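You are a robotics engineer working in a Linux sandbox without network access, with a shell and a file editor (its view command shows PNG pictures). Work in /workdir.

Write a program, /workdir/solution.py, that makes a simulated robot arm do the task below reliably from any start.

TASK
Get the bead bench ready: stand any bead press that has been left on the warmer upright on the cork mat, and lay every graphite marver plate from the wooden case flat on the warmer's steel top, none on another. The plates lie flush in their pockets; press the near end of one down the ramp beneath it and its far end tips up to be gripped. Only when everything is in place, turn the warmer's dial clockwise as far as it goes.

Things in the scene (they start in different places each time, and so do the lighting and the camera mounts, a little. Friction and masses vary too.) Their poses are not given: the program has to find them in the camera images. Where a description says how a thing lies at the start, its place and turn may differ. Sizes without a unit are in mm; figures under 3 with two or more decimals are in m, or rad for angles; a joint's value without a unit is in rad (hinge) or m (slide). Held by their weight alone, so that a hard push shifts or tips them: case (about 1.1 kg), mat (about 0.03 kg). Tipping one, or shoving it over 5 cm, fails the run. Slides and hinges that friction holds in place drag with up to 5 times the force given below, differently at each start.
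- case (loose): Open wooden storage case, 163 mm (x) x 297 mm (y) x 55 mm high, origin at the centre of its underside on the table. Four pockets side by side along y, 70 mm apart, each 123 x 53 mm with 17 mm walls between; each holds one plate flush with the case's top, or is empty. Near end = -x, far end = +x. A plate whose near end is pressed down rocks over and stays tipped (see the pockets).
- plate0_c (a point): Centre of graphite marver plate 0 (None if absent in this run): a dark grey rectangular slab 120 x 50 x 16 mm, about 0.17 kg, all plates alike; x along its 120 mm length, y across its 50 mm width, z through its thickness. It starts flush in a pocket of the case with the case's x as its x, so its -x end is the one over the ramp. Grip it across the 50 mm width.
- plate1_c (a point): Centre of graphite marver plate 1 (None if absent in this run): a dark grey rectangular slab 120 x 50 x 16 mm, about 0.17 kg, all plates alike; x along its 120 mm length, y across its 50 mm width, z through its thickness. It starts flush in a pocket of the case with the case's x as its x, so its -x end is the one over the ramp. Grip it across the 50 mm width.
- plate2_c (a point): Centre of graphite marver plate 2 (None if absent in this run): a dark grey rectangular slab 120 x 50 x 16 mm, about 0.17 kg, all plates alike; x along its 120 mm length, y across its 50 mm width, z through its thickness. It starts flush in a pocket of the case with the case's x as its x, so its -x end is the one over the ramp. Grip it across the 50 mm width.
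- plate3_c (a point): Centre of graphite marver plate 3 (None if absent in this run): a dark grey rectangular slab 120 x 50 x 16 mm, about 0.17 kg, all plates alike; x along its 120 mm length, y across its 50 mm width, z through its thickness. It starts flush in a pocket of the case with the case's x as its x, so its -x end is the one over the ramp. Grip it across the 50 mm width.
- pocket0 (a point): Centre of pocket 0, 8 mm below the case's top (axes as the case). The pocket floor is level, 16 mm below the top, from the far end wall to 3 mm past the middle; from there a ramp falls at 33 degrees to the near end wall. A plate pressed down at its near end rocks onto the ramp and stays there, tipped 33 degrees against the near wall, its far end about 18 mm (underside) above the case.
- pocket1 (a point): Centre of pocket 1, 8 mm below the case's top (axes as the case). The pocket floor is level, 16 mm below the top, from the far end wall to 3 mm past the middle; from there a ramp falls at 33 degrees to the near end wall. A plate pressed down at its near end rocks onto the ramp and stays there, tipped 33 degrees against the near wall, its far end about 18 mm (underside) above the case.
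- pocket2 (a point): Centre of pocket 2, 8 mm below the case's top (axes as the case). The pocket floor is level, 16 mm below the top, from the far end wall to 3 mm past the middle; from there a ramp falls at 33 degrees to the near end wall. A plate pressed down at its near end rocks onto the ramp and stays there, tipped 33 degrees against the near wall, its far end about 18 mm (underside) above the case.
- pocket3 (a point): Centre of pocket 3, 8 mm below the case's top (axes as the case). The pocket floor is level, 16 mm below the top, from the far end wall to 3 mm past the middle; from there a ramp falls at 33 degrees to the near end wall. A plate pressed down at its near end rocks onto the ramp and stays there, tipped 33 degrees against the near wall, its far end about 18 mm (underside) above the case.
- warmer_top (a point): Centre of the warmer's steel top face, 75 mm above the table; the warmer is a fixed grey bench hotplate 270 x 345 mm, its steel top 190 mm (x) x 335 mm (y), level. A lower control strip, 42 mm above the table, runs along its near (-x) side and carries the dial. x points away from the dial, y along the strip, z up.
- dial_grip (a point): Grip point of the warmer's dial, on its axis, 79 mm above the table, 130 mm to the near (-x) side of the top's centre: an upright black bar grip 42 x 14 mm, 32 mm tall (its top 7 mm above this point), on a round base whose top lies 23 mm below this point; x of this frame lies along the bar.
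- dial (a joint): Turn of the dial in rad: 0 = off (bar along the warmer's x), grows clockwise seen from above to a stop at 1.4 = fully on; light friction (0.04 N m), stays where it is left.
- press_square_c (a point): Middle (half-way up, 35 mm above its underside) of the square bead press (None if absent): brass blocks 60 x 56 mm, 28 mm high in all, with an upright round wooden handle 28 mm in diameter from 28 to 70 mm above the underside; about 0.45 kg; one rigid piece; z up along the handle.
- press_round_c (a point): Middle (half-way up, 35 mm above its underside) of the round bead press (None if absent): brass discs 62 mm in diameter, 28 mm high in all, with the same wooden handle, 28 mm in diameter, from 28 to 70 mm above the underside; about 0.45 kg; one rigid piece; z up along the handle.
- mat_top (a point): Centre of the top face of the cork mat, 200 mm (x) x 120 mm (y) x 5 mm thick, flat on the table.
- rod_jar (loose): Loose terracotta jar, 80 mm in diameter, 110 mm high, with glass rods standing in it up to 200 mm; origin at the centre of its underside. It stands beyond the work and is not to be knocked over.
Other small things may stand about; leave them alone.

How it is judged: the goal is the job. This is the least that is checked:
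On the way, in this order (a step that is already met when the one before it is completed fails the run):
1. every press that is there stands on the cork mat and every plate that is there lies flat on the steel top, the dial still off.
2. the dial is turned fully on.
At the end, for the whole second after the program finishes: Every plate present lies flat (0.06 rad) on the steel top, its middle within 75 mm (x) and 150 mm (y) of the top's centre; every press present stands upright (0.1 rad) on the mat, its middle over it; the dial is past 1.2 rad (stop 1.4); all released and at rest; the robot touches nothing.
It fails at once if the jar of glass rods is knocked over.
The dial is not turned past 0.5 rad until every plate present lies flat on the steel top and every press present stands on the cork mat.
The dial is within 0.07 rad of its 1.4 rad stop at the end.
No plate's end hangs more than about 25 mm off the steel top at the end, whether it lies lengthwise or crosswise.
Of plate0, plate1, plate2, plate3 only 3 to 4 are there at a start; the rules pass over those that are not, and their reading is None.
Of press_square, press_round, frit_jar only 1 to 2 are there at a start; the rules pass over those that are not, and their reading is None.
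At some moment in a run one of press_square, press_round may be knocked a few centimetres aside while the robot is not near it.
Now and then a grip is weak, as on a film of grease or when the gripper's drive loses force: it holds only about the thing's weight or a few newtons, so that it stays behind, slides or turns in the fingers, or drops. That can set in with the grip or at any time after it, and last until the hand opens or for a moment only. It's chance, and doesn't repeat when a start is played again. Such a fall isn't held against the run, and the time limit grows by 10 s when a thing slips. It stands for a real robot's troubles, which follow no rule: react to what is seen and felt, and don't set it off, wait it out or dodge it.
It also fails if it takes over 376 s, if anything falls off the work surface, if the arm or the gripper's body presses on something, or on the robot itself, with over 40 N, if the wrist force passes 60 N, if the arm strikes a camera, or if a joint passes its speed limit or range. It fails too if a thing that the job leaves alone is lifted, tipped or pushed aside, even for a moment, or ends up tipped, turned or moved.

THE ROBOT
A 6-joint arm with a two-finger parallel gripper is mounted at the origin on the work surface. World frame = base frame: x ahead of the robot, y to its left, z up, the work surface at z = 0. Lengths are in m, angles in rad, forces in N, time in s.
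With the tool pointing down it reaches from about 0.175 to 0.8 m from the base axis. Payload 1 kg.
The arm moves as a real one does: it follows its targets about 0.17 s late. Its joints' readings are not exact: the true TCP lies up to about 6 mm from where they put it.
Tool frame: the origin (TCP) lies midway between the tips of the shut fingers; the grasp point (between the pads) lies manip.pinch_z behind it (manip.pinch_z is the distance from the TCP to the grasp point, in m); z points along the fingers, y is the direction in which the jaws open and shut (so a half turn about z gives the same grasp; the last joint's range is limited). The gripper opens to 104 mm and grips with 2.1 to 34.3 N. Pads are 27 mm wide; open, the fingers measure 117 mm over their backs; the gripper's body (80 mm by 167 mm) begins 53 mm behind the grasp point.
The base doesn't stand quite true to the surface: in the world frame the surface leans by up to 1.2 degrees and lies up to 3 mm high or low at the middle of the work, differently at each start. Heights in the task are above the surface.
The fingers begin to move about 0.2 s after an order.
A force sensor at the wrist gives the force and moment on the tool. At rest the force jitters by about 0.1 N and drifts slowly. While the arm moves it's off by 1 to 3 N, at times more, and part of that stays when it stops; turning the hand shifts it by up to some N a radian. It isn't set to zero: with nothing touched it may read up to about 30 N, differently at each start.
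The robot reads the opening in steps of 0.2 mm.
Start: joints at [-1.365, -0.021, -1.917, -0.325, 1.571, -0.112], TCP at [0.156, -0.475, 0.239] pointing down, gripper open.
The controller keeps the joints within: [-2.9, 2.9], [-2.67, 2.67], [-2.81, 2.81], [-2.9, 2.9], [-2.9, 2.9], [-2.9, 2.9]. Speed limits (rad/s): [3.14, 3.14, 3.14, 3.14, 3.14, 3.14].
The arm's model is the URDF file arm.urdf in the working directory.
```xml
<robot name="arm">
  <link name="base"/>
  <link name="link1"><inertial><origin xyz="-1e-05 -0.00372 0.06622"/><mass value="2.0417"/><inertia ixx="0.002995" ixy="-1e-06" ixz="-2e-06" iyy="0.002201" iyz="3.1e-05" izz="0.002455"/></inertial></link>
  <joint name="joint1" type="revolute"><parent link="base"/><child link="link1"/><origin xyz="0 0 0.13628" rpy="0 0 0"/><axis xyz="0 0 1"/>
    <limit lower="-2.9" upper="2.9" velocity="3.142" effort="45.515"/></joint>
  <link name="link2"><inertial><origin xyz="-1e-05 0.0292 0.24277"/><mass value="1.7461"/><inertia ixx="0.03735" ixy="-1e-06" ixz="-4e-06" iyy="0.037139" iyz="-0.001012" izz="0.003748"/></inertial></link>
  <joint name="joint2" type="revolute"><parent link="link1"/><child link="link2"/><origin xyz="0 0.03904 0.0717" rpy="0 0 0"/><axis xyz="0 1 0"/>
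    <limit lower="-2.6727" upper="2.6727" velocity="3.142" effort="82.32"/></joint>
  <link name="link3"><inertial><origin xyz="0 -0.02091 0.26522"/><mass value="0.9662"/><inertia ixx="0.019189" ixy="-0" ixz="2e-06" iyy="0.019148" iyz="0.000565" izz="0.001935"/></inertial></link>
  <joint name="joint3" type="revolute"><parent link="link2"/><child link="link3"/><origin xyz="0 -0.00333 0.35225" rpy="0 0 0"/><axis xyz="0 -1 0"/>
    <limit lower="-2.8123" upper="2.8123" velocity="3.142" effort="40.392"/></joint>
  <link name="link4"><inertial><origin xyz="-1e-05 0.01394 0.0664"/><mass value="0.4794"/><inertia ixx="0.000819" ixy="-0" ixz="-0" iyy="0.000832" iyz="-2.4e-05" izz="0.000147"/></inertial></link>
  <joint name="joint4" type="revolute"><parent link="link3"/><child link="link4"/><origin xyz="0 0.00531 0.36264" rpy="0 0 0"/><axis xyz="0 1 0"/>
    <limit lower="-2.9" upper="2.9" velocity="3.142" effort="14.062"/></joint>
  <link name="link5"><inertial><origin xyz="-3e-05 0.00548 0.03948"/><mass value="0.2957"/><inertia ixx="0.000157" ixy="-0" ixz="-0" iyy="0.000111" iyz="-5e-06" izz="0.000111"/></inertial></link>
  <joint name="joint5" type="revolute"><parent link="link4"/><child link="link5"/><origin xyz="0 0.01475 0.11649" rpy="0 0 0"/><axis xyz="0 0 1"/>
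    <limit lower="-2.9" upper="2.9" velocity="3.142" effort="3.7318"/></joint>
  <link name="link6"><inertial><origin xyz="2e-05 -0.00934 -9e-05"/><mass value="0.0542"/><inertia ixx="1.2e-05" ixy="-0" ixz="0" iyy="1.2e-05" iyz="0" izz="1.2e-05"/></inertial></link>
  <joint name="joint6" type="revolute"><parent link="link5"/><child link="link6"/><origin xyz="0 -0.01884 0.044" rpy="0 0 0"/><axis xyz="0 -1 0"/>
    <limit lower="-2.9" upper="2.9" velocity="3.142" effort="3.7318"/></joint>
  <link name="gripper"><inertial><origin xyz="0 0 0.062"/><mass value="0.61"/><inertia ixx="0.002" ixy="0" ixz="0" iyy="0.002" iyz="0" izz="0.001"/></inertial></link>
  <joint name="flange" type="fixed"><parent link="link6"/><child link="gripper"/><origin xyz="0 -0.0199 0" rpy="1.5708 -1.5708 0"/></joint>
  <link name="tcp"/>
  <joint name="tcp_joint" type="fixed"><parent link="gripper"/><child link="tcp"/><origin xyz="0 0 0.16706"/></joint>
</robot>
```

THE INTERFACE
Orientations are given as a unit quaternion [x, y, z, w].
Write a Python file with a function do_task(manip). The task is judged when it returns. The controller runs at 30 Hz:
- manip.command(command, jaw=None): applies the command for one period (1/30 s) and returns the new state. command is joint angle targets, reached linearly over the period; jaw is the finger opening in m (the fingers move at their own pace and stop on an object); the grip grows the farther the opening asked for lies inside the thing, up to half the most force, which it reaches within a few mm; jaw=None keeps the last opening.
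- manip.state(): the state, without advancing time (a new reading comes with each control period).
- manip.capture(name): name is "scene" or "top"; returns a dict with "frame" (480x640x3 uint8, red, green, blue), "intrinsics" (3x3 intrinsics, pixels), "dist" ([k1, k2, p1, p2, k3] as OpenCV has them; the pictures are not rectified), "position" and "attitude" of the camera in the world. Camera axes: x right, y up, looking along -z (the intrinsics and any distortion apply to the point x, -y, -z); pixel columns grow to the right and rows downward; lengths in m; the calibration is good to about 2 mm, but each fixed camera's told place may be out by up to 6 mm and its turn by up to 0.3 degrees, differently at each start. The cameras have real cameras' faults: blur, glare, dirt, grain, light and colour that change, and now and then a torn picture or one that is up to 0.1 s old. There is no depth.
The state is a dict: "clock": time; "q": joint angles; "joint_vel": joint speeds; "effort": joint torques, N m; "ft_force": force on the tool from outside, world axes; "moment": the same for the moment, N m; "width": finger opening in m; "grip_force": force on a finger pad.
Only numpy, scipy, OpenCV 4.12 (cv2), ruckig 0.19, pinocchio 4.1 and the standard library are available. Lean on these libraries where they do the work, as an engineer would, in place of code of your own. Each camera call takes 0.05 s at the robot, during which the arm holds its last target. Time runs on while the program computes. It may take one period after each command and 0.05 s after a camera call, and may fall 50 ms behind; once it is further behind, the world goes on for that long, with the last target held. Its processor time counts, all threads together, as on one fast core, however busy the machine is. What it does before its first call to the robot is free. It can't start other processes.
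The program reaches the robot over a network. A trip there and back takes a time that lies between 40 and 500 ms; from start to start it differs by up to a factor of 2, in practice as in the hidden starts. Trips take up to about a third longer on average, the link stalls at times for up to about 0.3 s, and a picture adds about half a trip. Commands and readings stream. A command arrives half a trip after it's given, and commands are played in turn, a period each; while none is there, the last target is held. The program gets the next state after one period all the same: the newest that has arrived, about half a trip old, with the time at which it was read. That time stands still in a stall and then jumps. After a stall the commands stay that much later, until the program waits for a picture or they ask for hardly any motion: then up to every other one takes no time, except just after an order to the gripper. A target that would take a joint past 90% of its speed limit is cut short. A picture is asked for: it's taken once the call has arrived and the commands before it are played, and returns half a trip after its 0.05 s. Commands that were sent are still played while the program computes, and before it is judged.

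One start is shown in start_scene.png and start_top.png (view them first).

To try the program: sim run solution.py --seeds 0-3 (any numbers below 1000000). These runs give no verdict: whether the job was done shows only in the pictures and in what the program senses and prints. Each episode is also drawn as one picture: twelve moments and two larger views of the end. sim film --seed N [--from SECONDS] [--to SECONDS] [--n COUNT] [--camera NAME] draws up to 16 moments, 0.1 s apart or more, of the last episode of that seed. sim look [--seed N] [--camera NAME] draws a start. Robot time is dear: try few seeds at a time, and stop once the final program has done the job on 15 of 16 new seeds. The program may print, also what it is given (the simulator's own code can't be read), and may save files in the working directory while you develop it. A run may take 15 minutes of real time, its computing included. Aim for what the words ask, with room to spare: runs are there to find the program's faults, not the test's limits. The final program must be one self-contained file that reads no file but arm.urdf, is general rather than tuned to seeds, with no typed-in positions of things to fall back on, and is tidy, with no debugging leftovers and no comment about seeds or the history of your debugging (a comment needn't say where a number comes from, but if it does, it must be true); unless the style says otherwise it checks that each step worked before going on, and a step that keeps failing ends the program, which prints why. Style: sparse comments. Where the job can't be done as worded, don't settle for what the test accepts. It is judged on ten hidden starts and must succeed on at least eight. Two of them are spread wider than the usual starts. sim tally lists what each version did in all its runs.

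View /workdir/start_scene.png

View /workdir/start_top.png

```bash
cd /workdir; ls -la; sim --help; cat arm.urdf | head -50; nproc; python -V
```

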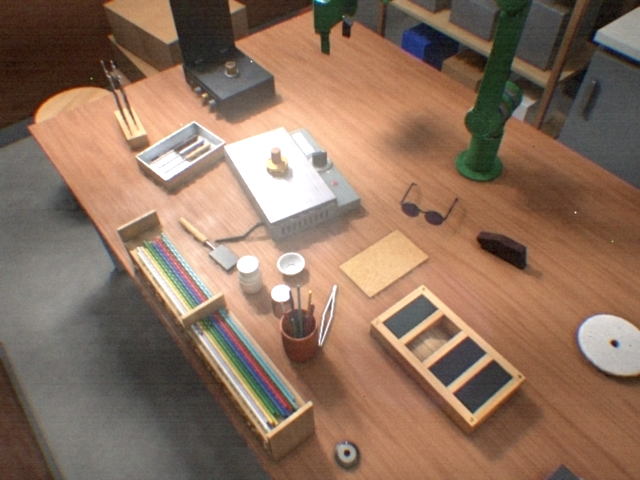

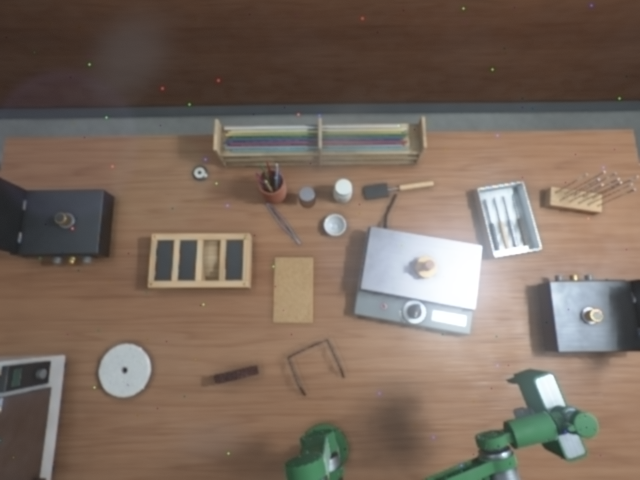

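```text
total 752
drwxr-xr-x  3 agent agent   4096 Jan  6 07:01 .
drwxr-xr-x 23 root  root    4096 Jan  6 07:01 ..
-rw-r--r--  1 agent agent   3043 Jan  1  1970 arm.urdf
drwxr-xr-x  2 agent agent   4096 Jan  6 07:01 pics
-rw-r--r--  1 agent agent 459864 Jan  1  1970 start_scene.png
-rw-r--r--  1 agent agent 290520 Jan  1  1970 start_top.png
usage: sim [-h] {run,look,film,tally} ...

positional arguments:
  {run,look,film,tally}

options:
  -h, --help            show this help message and exit
<robot name="arm">
  <link name="base"/>
  <link name="link1"><inertial><origin xyz="-1e-05 -0.00372 0.06622"/><mass value="2.0417"/><inertia ixx="0.002995" ixy="-1e-06" ixz="-2e-06" iyy="0.002201" iyz="3.1e-05" izz="0.002455"/></inertial></link>
  <joint name="joint1" type="revolute"><parent link="base"/><child link="link1"/><origin xyz="0 0 0.13628" rpy="0 0 0"/><axis xyz="0 0 1"/>
    <limit lower="-2.9" upper="2.9" velocity="3.142" effort="45.515"/></joint>
  <link name="link2"><inertial><origin xyz="-1e-05 0.0292 0.24277"/><mass value="1.7461"/><inertia ixx="0.03735" ixy="-1e-06" ixz="-4e-06" iyy="0.037139" iyz="-0.001012" izz="0.003748"/></inertial></link>
  <joint name="joint2" type="revolute"><parent link="link1"/><child link="link2"/><origin xyz="0 0.03904 0.0717" rpy="0 0 0"/><axis xyz="0 1 0"/>
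    <limit lower="-2.6727" upper="2.6727" velocity="3.142" effort="82.32"/></joint>
  <link name="link3"><inertial><origin xyz="0 -0.02091 0.26522"/><mass value="0.9662"/><inertia ixx="0.019189" ixy="-0" ixz="2e-06" iyy="0.019148" iyz="0.000565" izz="0.001935"/></inertial></link>
  <joint name="joint3" type="revolute"><parent link="link2"/><child link="link3"/><origin xyz="0 -0.00333 0.35225" rpy="0 0 0"/><axis xyz="0 -1 0"/>
    <limit lower="-2.8123" upper="2.8123" velocity="3.142" effort="40.392"/></joint>
  <link name="link4"><inertial><origin xyz="-1e-05 0.01394 0.0664"/><mass value="0.4794"/><inertia ixx="0.000819" ixy="-0" ixz="-0" iyy="0.000832" iyz="-2.4e-05" izz="0.000147"/></inertial></link>
  <joint name="joint4" type="revolute"><parent link="link3"/><child link="link4"/><origin xyz="0 0.00531 0.36264" rpy="0 0 0"/><axis xyz="0 1 0"/>
    <limit lower="-2.9" upper="2.9" velocity="3.142" effort="14.062"/></joint>
  <link name="link5"><inertial><origin xyz="-3e-05 0.00548 0.03948"/><mass value="0.2957"/><inertia ixx="0.000157" ixy="-0" ixz="-0" iyy="0.000111" iyz="-5e-06" izz="0.000111"/></inertial></link>
  <joint name="joint5" type="revolute"><parent link="link4"/><child link="link5"/><origin xyz="0 0.01475 0.11649" rpy="0 0 0"/><axis xyz="0 0 1"/>
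    <limit lower="-2.9" upper="2.9" velocity="3.142" effort="3.7318"/></joint>
  <link name="link6"><inertial><origin xyz="2e-05 -0.00934 -9e-05"/><mass value="0.0542"/><inertia ixx="1.2e-05" ixy="-0" ixz="0" iyy="1.2e-05" iyz="0" izz="1.2e-05"/></inertial></link>
  <joint name="joint6" type="revolute"><parent link="link5"/><child link="link6"/><origin xyz="0 -0.01884 0.044" rpy="0 0 0"/><axis xyz="0 -1 0"/>
    <limit lower="-2.9" upper="2.9" velocity="3.142" effort="3.7318"/></joint>
  <link name="gripper"><inertial><origin xyz="0 0 0.062"/><mass value="0.61"/><inertia ixx="0.002" ixy="0" ixz="0" iyy="0.002" iyz="0" izz="0.001"/></inertial></link>
  <joint name="flange" type="fixed"><parent link="link6"/><child link="gripper"/><origin xyz="0 -0.0199 0" rpy="1.5708 -1.5708 0"/></joint>
  <link name="tcp"/>
  <joint name="tcp_joint" type="fixed"><parent link="gripper"/><child link="tcp"/><origin xyz="0 0 0.16706"/></joint>
</robot>4
Python 3.13.15
```

```bash
cd /workdir; for c in run look film tally; do sim $c -h; done; ls pics; sim look --seed 1; sim look --seed 2 --camera top; ls -la pics; python -c "import matplotlib; print('mpl')"; python -c "import PIL"
```

```text
usage: sim run [-h] [--seeds SEEDS] [--film] program

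positional arguments:
  program

options:
  -h, --help     show this help message and exit
  --seeds SEEDS
  --film
usage: sim look [-h] [--seed SEED] [--camera CAMERA]

options:
  -h, --help       show this help message and exit
  --seed SEED
  --camera CAMERA
usage: sim film [-h] [--seed SEED] [--from START] [--to STOP] [--n N]
                [--camera CAMERA]

options:
  -h, --help       show this help message and exit
  --seed SEED
  --from START
  --to STOP
  --n N
  --camera CAMERA
usage: sim tally [-h] [program]

positional arguments:
  program

options:
  -h, --help  show this help message and exit
picture: /workdir/pics/look_1.png
picture: /workdir/pics/look_2.png
total 760
drwxr-xr-x 2 agent agent   4096 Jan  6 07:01 .
drwxr-xr-x 3 agent agent   4096 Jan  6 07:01 ..
-rw-r--r-- 1 agent agent 413803 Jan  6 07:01 look_1.png
-rw-r--r-- 1 agent agent 348884 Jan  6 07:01 look_2.png
Traceback (most recent call last):
  File "<string>", line 1, in <module>
    import matplotlib; print('mpl')
    ^^^^^^^^^^^^^^^^^
ModuleNotFoundError: No module named 'matplotlib'
```

```bash
cd /workdir; mkdir -p data; cat > cap.py <<'E'
import numpy as np, pickle, time, os
def do_task(manip):
    s=manip.state(); print(s, manip.pinch_z, [a for a in dir(manip) if not a.startswith('_')])
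    out={'scene':[], 'top':[]}
    for i in range(4):
        for n in out:
            out[n].append(manip.capture(n))
        print(manip.state()['clock'])
    for n in out:
        print({k:v for k,v in out[n][0].items() if k!='frame'})
    pickle.dump(out,open('data/cap_%d.pkl'%time.time_ns(),'wb'))
E
time sim run cap.py --seeds 0-1; ls data
```

```text
seed 0: ran (3.12 s)
  peaks (forces smoothed over 0.04 s; joint_speed as a share of its limit): {'wrist_N': 0.01, 'joint_speed': 0.0}
  printed:
    {'clock': 0.0, 'q': array([-1.36272525, -0.02056959, -1.92025073, -0.32020786,  1.57083654,
           -0.11188441]), 'joint_vel': array([ 2.13689133e-03, -1.38126609e-03, -4.37492445e-03, -1.89672405e-03,
           -3.40284533e-03,  5.53661920e-05]), 'effort': array([-2.87728534e-02, -1.04149150e+01,  9.11074359e+00, -1.82055165e+00,
           -3.55029264e-03,  3.35006709e-03]), 'ft_force': array([ 2.26143417,  4.08202019, -6.82051372]), 'moment': array([ 0.1338387 , -0.01178397,  0.03788692]), 'grip_force': 0.0, 'width': 0.10382} 0.0115 ['Unreachable', 'capture', 'command', 'pinch_z', 'state']
    0.4
    0.85
    1.3083
    1.7583
    {'intrinsics': array([[530.62,   0.  , 319.5 ],
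           [  0.  , 530.62, 239.5 ],
           [  0.  ,   0.  ,   1.  ]]), 'dist': array([0., 0., 0., 0., 0.]), 'position': array([1.08207382, 0.59357501, 1.10446435]), 'attitude': array([0.11491922, 0.30149583, 0.8920313 , 0.31650276])}
    {'intrinsics': array([[425.88,   0.  , 319.5 ],
           [  0.  , 425.88, 239.5 ],
           [  0.  ,   0.  ,   1.  ]]), 'dist': array([-0.05,  0.06,  0.  ,  0.  ,  0.  ]), 'position': array([ 0.31159606, -0.0180329 ,  1.30996098]), 'attitude': array([ 0.08013806, -0.07332048, -0.69574237,  0.71003138])}
seed 1: ran (3.11 s)
  peaks (forces smoothed over 0.04 s; joint_speed as a share of its limit): {'wrist_N': 0.01, 'joint_speed': 0.0}
  printed:
    {'clock': 0.0, 'q': array([-1.36475914, -0.02055116, -1.92027659, -0.32020481,  1.56906022,
           -0.11188695]), 'joint_vel': array([-0.00072432,  0.00046777, -0.00330728, -0.00055478,  0.00443778,
            0.00357   ]), 'effort': array([ 7.61132231e-01, -1.05129246e+01,  9.08980717e+00, -1.81065872e+00,
            3.51483425e-02,  7.99478710e-03]), 'ft_force': array([ 0.53481774, -4.08006268, -1.76384907]), 'moment': array([0.01263796, 0.00101265, 0.01008938]), 'grip_force': 0.0, 'width': 0.10382} 0.0115 ['Unreachable', 'capture', 'command', 'pinch_z', 'state']
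    0.3917
    0.8333
    1.3
    1.75
    {'intrinsics': array([[530.62,   0.  , 319.5 ],
           [  0.  , 530.62, 239.5 ],
           [  0.  ,   0.  ,   1.  ]]), 'dist': array([0., 0., 0., 0., 0.]), 'position': array([1.08391528, 0.62777865, 1.08678511]), 'attitude': array([0.10447831, 0.3100365 , 0.89504641, 0.30307355])}
    {'intrinsics': array([[425.88,   0.  , 319.5 ],
           [  0.  , 425.88, 239.5 ],
           [  0.  ,   0.  ,   1.  ]]), 'dist': array([-0.05,  0.06,  0.  ,  0.  ,  0.  ]), 'position': array([0.33188093, 0.01863909, 1.29340515]), 'attitude': array([-0.0691383 ,  0.07783966,  0.73865931, -0.66599047])}
2 run
cap_1799218918922647807.pkl
cap_1799218919600847452.pkl

real	0m7.403s
user	0m0.026s
sys	0m0.004s
```

```bash
cd /workdir; sed -i '/print/d; /for n in out:$/{x;s/^/x/;/xx/{x;d};x}' cap.py; cat cap.py; sim run cap.py --seeds 2-23 | tail -3; i=0; for f in $(ls data/cap_*); do i=$((i+1)); done; echo $i; ls -l --time-style=full-iso data
```

```text
import numpy as np, pickle, time, os
def do_task(manip):
    out={'scene':[], 'top':[]}
    for i in range(4):
        for n in out:
            out[n].append(manip.capture(n))
    pickle.dump(out,open('data/cap_%d.pkl'%time.time_ns(),'wb'))
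seed 23: ran (4.21 s)
  peaks (forces smoothed over 0.04 s; joint_speed as a share of its limit): {'wrist_N': 0.01, 'joint_speed': 0.0}
22 run
24
total 172896
-rw-r--r-- 1 agent agent 7375836 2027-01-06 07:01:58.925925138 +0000 cap_1799218918922647807.pkl
-rw-r--r-- 1 agent agent 7375836 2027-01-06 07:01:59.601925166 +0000 cap_1799218919600847452.pkl
-rw-r--r-- 1 agent agent 7375836 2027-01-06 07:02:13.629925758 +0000 cap_1799218933622067701.pkl
-rw-r--r-- 1 agent agent 7375836 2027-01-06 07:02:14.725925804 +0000 cap_1799218934723560869.pkl
-rw-r--r-- 1 agent agent 7375836 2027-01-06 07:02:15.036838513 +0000 cap_1799218935036446473.pkl
-rw-r--r-- 1 agent agent 7375836 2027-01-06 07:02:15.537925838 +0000 cap_1799218935539842833.pkl
-rw-r--r-- 1 agent agent 7375836 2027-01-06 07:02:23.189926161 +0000 cap_1799218943180872698.pkl
-rw-r--r-- 1 agent agent 7375836 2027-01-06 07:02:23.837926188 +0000 cap_1799218943836758157.pkl
-rw-r--r-- 1 agent agent 7375836 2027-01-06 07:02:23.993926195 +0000 cap_1799218943993167829.pkl
-rw-r--r-- 1 agent agent 7375836 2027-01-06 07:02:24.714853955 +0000 cap_1799218944714460475.pkl
-rw-r--r-- 1 agent agent 7375836 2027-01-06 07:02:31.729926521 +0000 cap_1799218951719844585.pkl
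-rw-r--r-- 1 agent agent 7375836 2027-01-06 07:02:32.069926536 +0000 cap_1799218952065678473.pkl
-rw-r--r-- 1 agent agent 7375836 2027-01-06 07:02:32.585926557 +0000 cap_1799218952587753886.pkl
-rw-r--r-- 1 agent agent 7375836 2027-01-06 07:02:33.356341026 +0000 cap_1799218953356114866.pkl
-rw-r--r-- 1 agent agent 7375836 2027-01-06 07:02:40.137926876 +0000 cap_1799218960135888995.pkl
-rw-r--r-- 1 agent agent 7375836 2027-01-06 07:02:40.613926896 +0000 cap_1799218960611546255.pkl
-rw-r--r-- 1 agent agent 7375836 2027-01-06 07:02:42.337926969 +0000 cap_1799218962336879059.pkl
-rw-r--r-- 1 agent agent 7375836 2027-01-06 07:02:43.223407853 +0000 cap_1799218963222997233.pkl
-rw-r--r-- 1 agent agent 7375836 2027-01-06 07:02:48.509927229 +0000 cap_1799218968503482960.pkl
-rw-r--r-- 1 agent agent 7375836 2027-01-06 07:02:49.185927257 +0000 cap_1799218969181737035.pkl
-rw-r--r-- 1 agent agent 7375836 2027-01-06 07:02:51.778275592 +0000 cap_1799218971777913302.pkl
-rw-r--r-- 1 agent agent 7375836 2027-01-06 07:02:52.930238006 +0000 cap_1799218972929888946.pkl
-rw-r--r-- 1 agent agent 7375836 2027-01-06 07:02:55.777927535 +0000 cap_1799218975776594062.pkl
-rw-r--r-- 1 agent agent 7375836 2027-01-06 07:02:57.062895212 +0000 cap_1799218977062465712.pkl
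```

```bash
cd /workdir; cat > viz.py <<'E'
import numpy as np, pickle, glob, cv2
from scipy.spatial.transform import Rotation as Rot
F=sorted(glob.glob('data/cap_*'))
def load(i): return pickle.load(open(F[i],'rb'))
def proj(c,P):
    R=Rot.from_quat(c['attitude']).as_matrix()@np.diag([1,-1,-1])
    p=(P-c['position'])@R
    x=p[...,0]/p[...,2];y=p[...,1]/p[...,2];r=x*x+y*y;k=c['dist'];f=1+k[0]*r+k[1]*r*r
    K=c['intrinsics']
    return np.stack([K[0,0]*x*f+K[0,2],K[1,1]*y*f+K[1,2]],-1)
def med(cs): return np.median([c['frame'] for c in cs],0).astype(np.uint8)
def ortho(cs,z,res=.002,x0=.85,x1=.15,y0=.6,y1=-.6):
    X,Y=np.meshgrid(np.arange(x0,x1,-res),np.arange(y0,y1,-res),indexing='ij')
    uv=proj(cs[0],np.stack([X,Y,X*0+z],-1)).astype(np.float32)
    return cv2.remap(med(cs),uv[...,0],uv[...,1],cv2.INTER_CUBIC)[...,::-1].copy()
def mont(ims,n):
    while len(ims)%n: ims.append(ims[0]*0)
    return np.vstack([np.hstack(ims[i:i+n]) for i in range(0,len(ims),n)])
if __name__=='__main__':
  for k in range(2):
    cv2.imwrite(f'pics/m_top{k}.png',mont([ortho(load(i)['top'],.055) for i in range(12*k,12*k+12)],3))
    cv2.imwrite(f'pics/m_scene{k}.png',mont([med(load(i)['scene'])[...,::-1] for i in range(12*k,12*k+12)],3))
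E
python viz.py
```

View /workdir/pics/m_top0.png

View /workdir/pics/m_top1.png

View /workdir/pics/m_scene0.png

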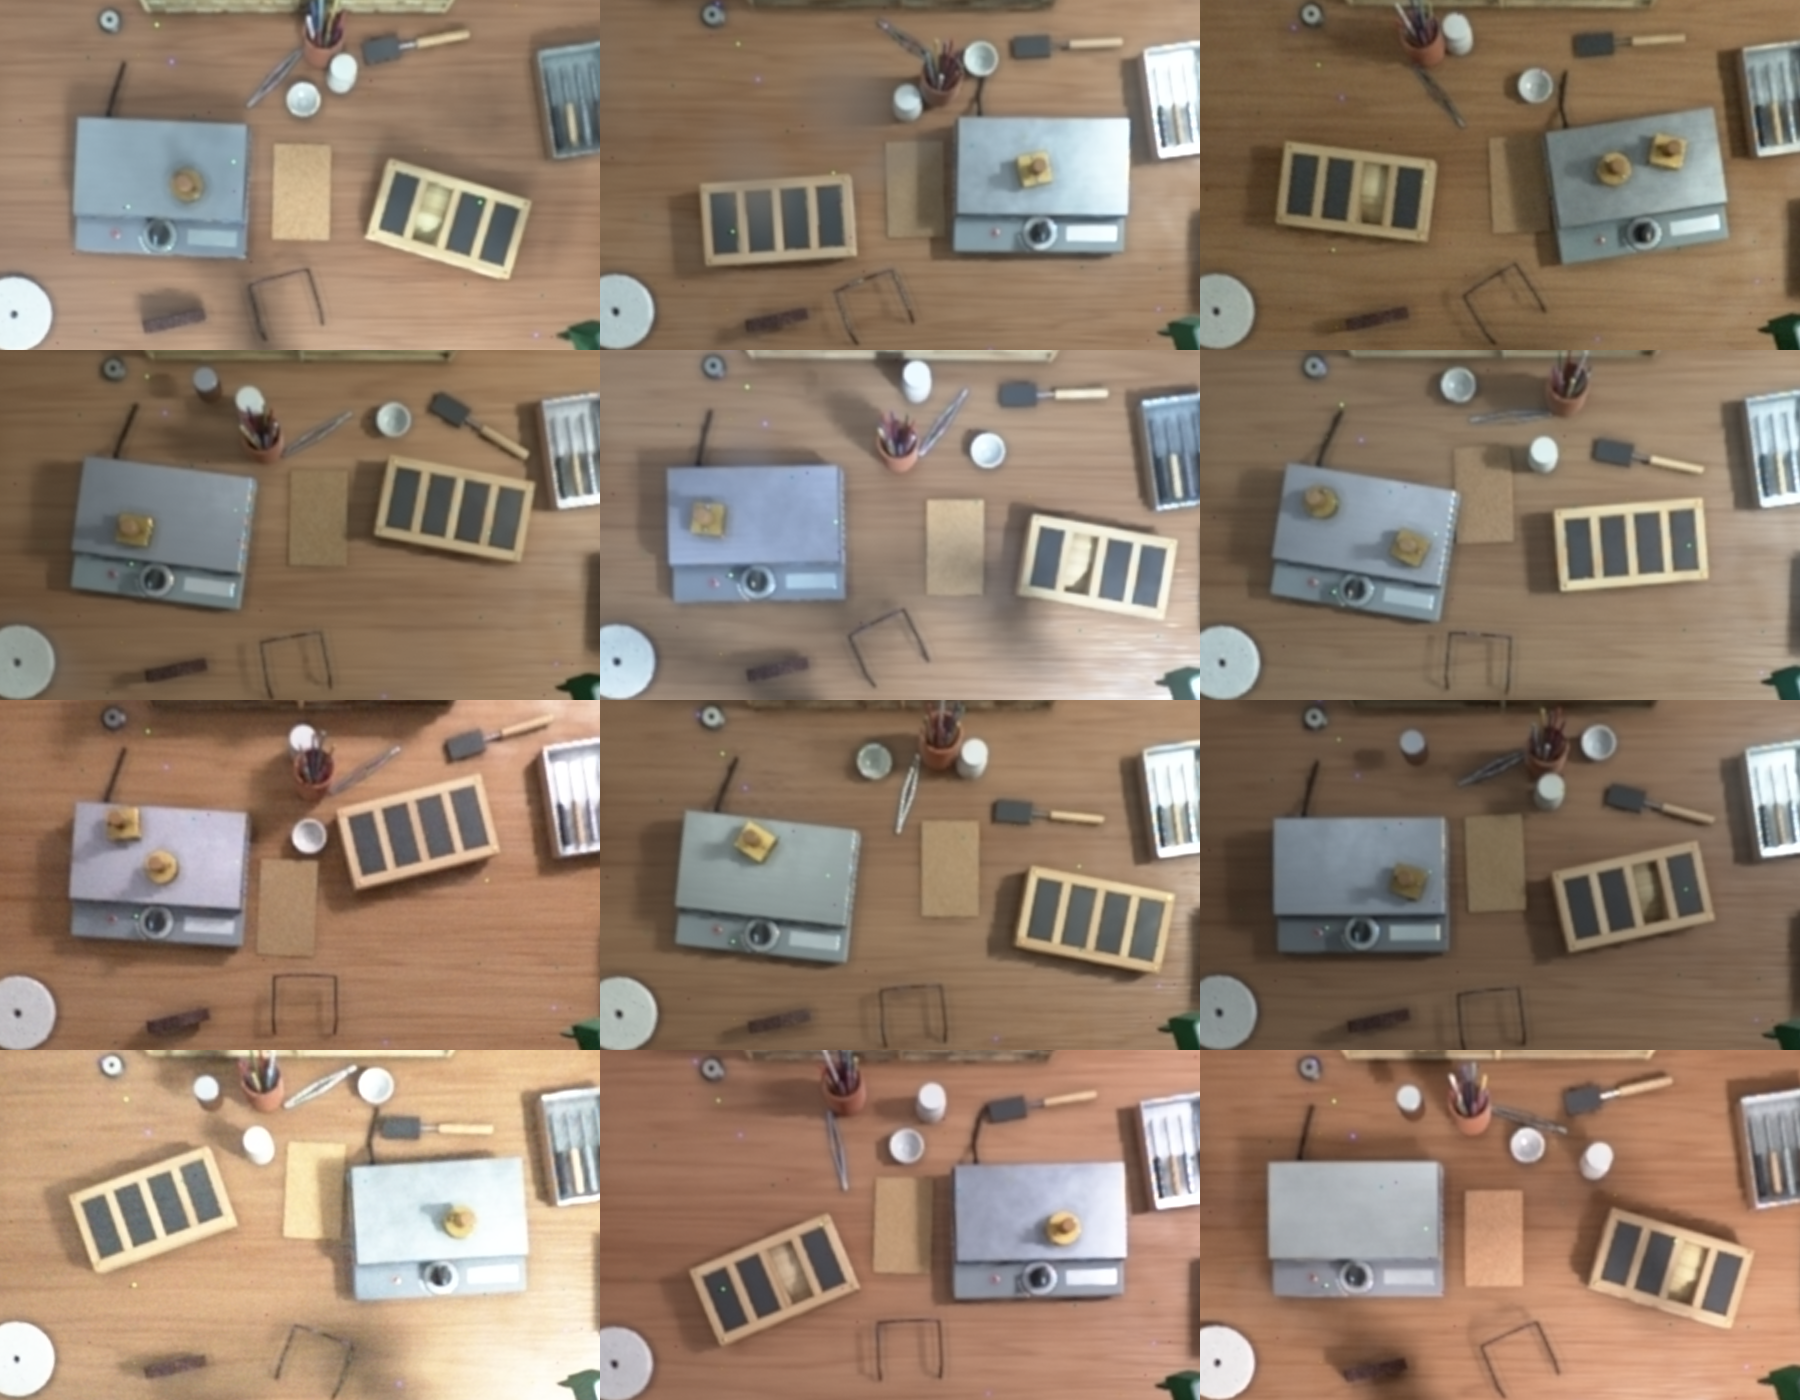

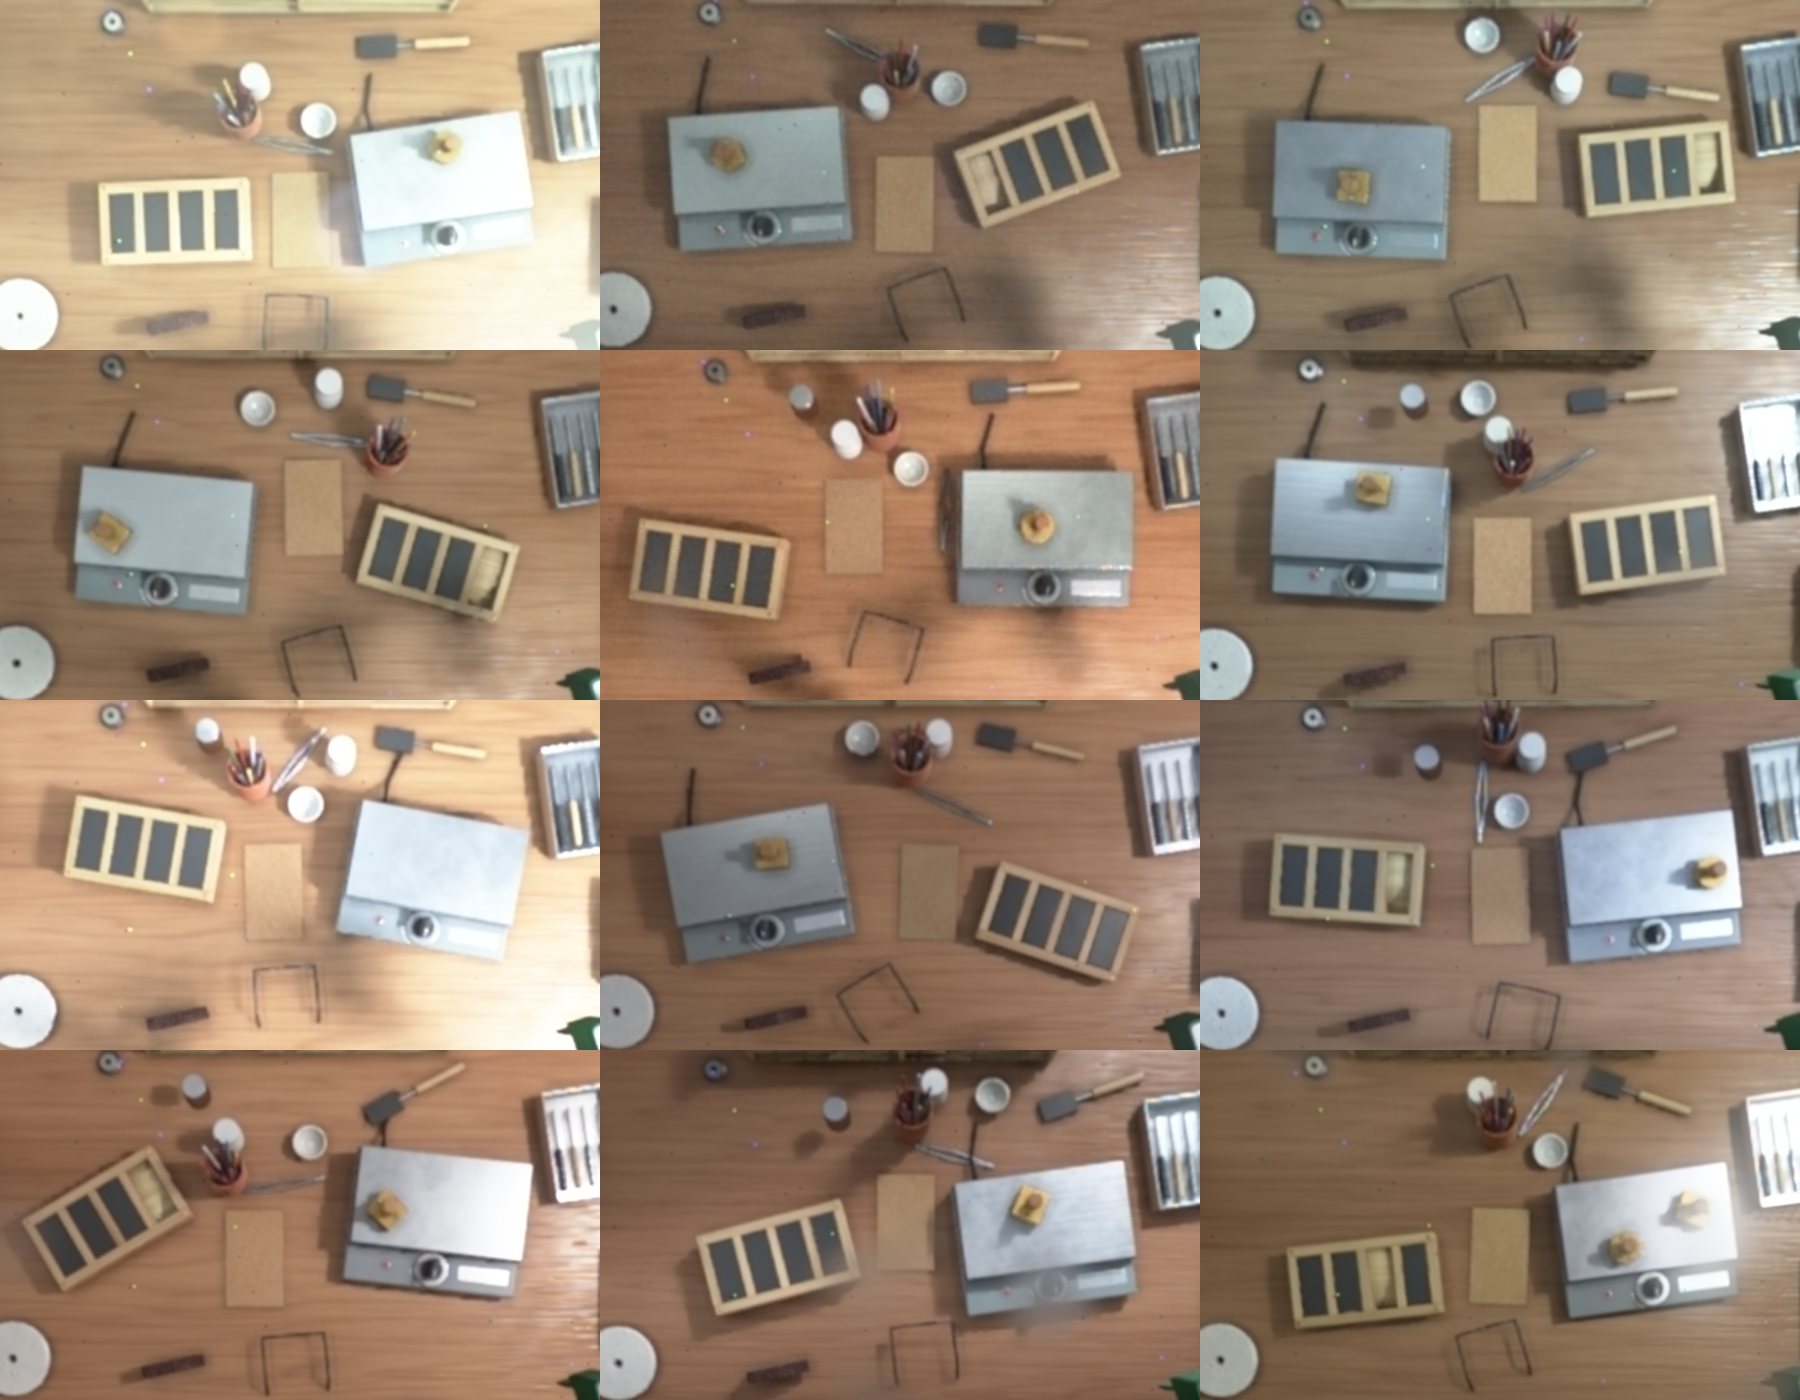

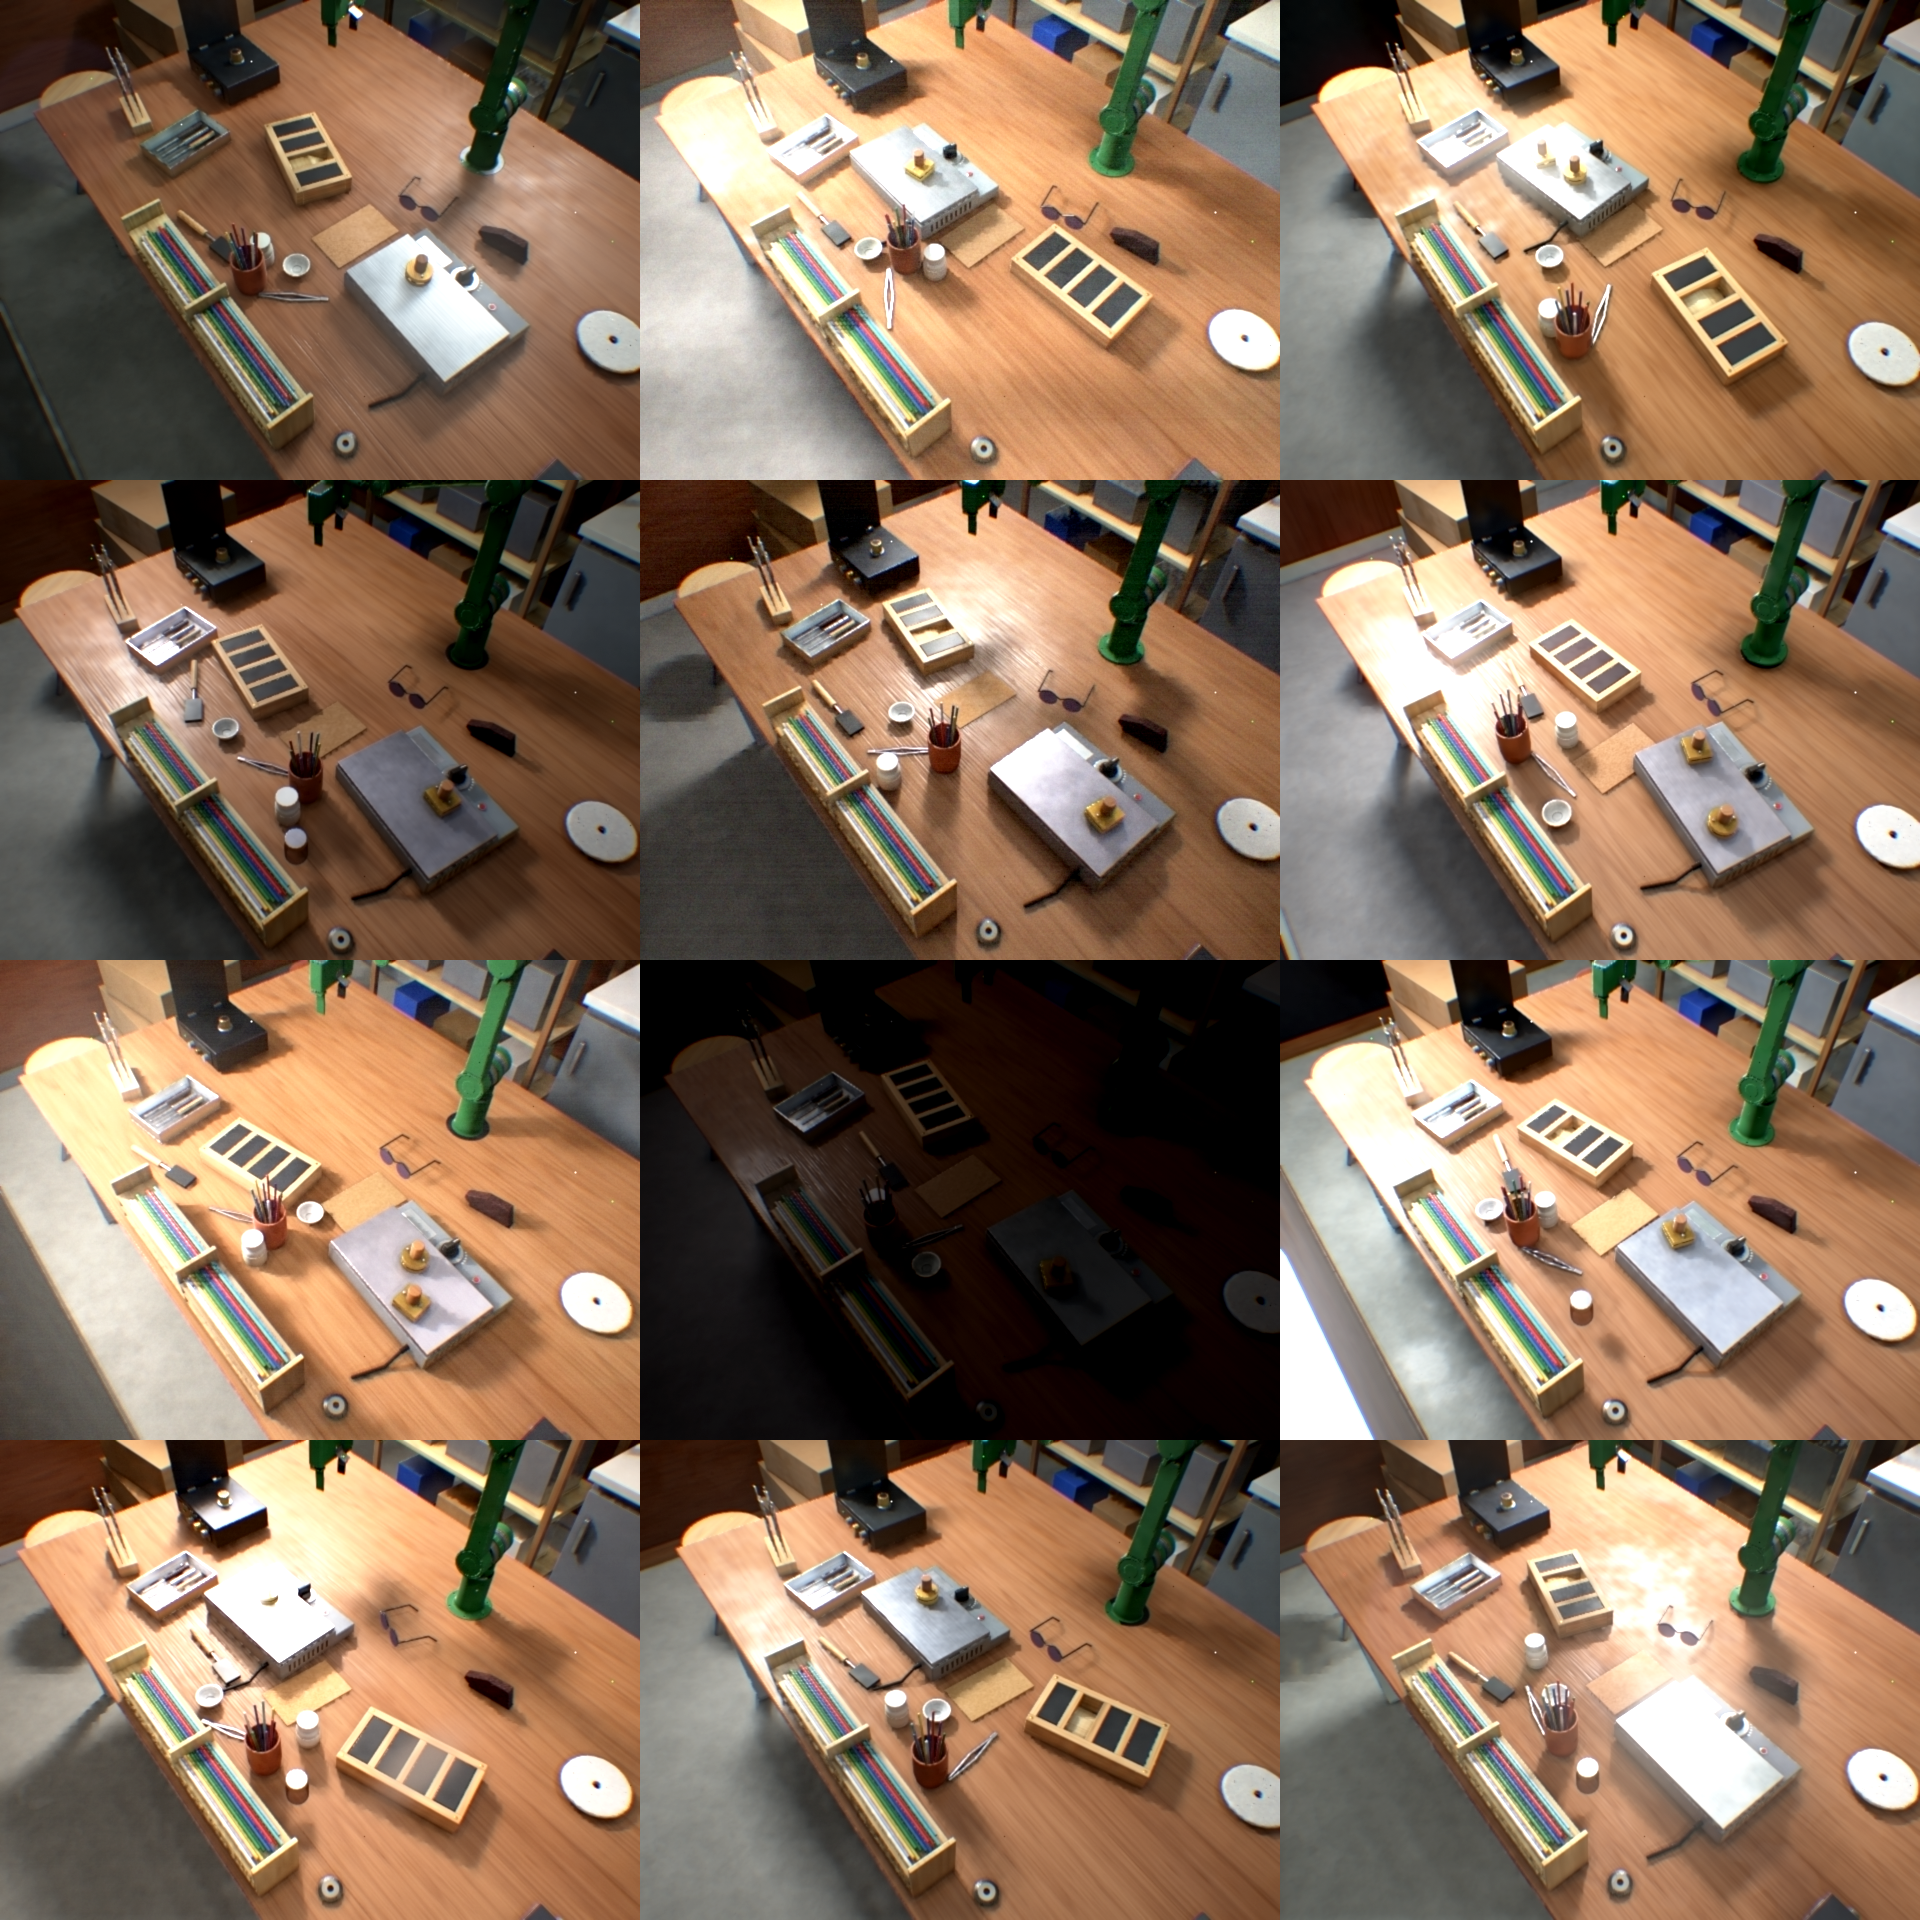

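```bash
cd /workdir; cat > z.py <<'E'
from viz import *
ims=[ortho(load(i)['top'],.075,.001,.68,.28,y,y-.6) for i,y in [(0,.5),(2,.05),(8,.5),(12,.1),(23,.05),(22,.05),(5,.5),(9,.1),(16,.1)]]
cv2.imwrite('pics/z.png',mont(ims,3))
d=load(23)
cv2.imwrite('pics/z2.png',mont([c['frame'][...,::-1] for c in d['top']]+[c['frame'][...,::-1] for c in d['scene'][:2]],3))
for i in range(24):
    d=load(i); print(i,[c['frame'].mean((0,1)).round().tolist() for c in d['top']],d['top'][0]['position'].round(3))
E
python z.py
```

View /workdir/pics/z.png

```text
0 [[123.0, 115.0, 103.0], [123.0, 115.0, 103.0], [123.0, 115.0, 103.0], [118.0, 110.0, 99.0]] [0.332 0.019 1.293]
1 [[122.0, 114.0, 102.0], [122.0, 114.0, 102.0], [125.0, 116.0, 104.0], [127.0, 118.0, 106.0]] [ 0.312 -0.018  1.31 ]
2 [[107.0, 98.0, 80.0], [107.0, 98.0, 80.0], [107.0, 98.0, 80.0], [107.0, 97.0, 80.0]] [ 0.304 -0.029  1.289]
3 [[104.0, 94.0, 79.0], [109.0, 100.0, 84.0], [107.0, 98.0, 82.0], [110.0, 100.0, 84.0]] [ 0.343 -0.007  1.319]
4 [[142.0, 136.0, 130.0], [138.0, 132.0, 127.0], [139.0, 133.0, 127.0], [139.0, 133.0, 128.0]] [ 0.315 -0.026  1.32 ]
5 [[109.0, 104.0, 94.0], [107.0, 103.0, 92.0], [111.0, 107.0, 96.0], [109.0, 104.0, 94.0]] [ 0.311 -0.023  1.316]
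6 [[109.0, 89.0, 75.0], [112.0, 91.0, 77.0], [113.0, 91.0, 77.0], [113.0, 92.0, 78.0]] [ 0.325 -0.003  1.294]
7 [[120.0, 107.0, 92.0], [121.0, 108.0, 93.0], [121.0, 108.0, 93.0], [121.0, 109.0, 94.0]] [ 0.283 -0.025  1.296]
8 [[94.0, 83.0, 73.0], [96.0, 85.0, 74.0], [95.0, 85.0, 74.0], [96.0, 85.0, 74.0]] [0.32  0.013 1.325]
9 [[182.0, 170.0, 150.0], [182.0, 170.0, 150.0], [179.0, 166.0, 147.0], [182.0, 170.0, 149.0]] [3.430e-01 1.000e-03 1.309e+00]
10 [[139.0, 117.0, 106.0], [138.0, 116.0, 105.0], [140.0, 117.0, 107.0], [135.0, 114.0, 103.0]] [ 0.325 -0.02   1.315]
11 [[146.0, 120.0, 102.0], [145.0, 119.0, 101.0], [151.0, 124.0, 105.0], [145.0, 118.0, 101.0]] [0.302 0.023 1.292]
12 [[194.0, 183.0, 163.0], [197.0, 187.0, 167.0], [191.0, 181.0, 160.0], [191.0, 182.0, 162.0]] [0.312 0.006 1.319]
13 [[111.0, 97.0, 84.0], [111.0, 97.0, 84.0], [111.0, 97.0, 84.0], [107.0, 94.0, 81.0]] [ 0.35  -0.     1.321]
14 [[123.0, 113.0, 98.0], [121.0, 112.0, 97.0], [123.0, 114.0, 98.0], [124.0, 115.0, 100.0]] [0.328 0.021 1.296]
15 [[123.0, 107.0, 90.0], [125.0, 110.0, 92.0], [125.0, 110.0, 92.0], [125.0, 110.0, 92.0]] [ 0.335 -0.035  1.313]
16 [[143.0, 117.0, 97.0], [143.0, 117.0, 97.0], [146.0, 119.0, 99.0], [143.0, 116.0, 97.0]] [0.301 0.007 1.292]
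17 [[120.0, 114.0, 103.0], [120.0, 114.0, 104.0], [117.0, 112.0, 101.0], [117.0, 111.0, 100.0]] [0.309 0.005 1.318]
18 [[183.0, 159.0, 137.0], [184.0, 160.0, 138.0], [184.0, 160.0, 138.0], [184.0, 160.0, 138.0]] [ 0.32  -0.002  1.305]
19 [[111.0, 95.0, 84.0], [108.0, 93.0, 82.0], [113.0, 97.0, 85.0], [113.0, 97.0, 85.0]] [ 0.317 -0.015  1.31 ]
20 [[115.0, 109.0, 105.0], [117.0, 111.0, 106.0], [115.0, 110.0, 106.0], [113.0, 106.0, 101.0]] [0.294 0.03  1.328]
21 [[128.0, 100.0, 83.0], [125.0, 98.0, 81.0], [126.0, 98.0, 81.0], [126.0, 98.0, 81.0]] [0.36  0.022 1.334]
22 [[117.0, 101.0, 90.0], [114.0, 98.0, 88.0], [116.0, 100.0, 88.0], [113.0, 98.0, 87.0]] [ 0.316 -0.005  1.303]
23 [[109.0, 94.0, 78.0], [108.0, 93.0, 77.0], [111.0, 95.0, 79.0], [108.0, 93.0, 77.0]] [ 0.308 -0.006  1.295]
```

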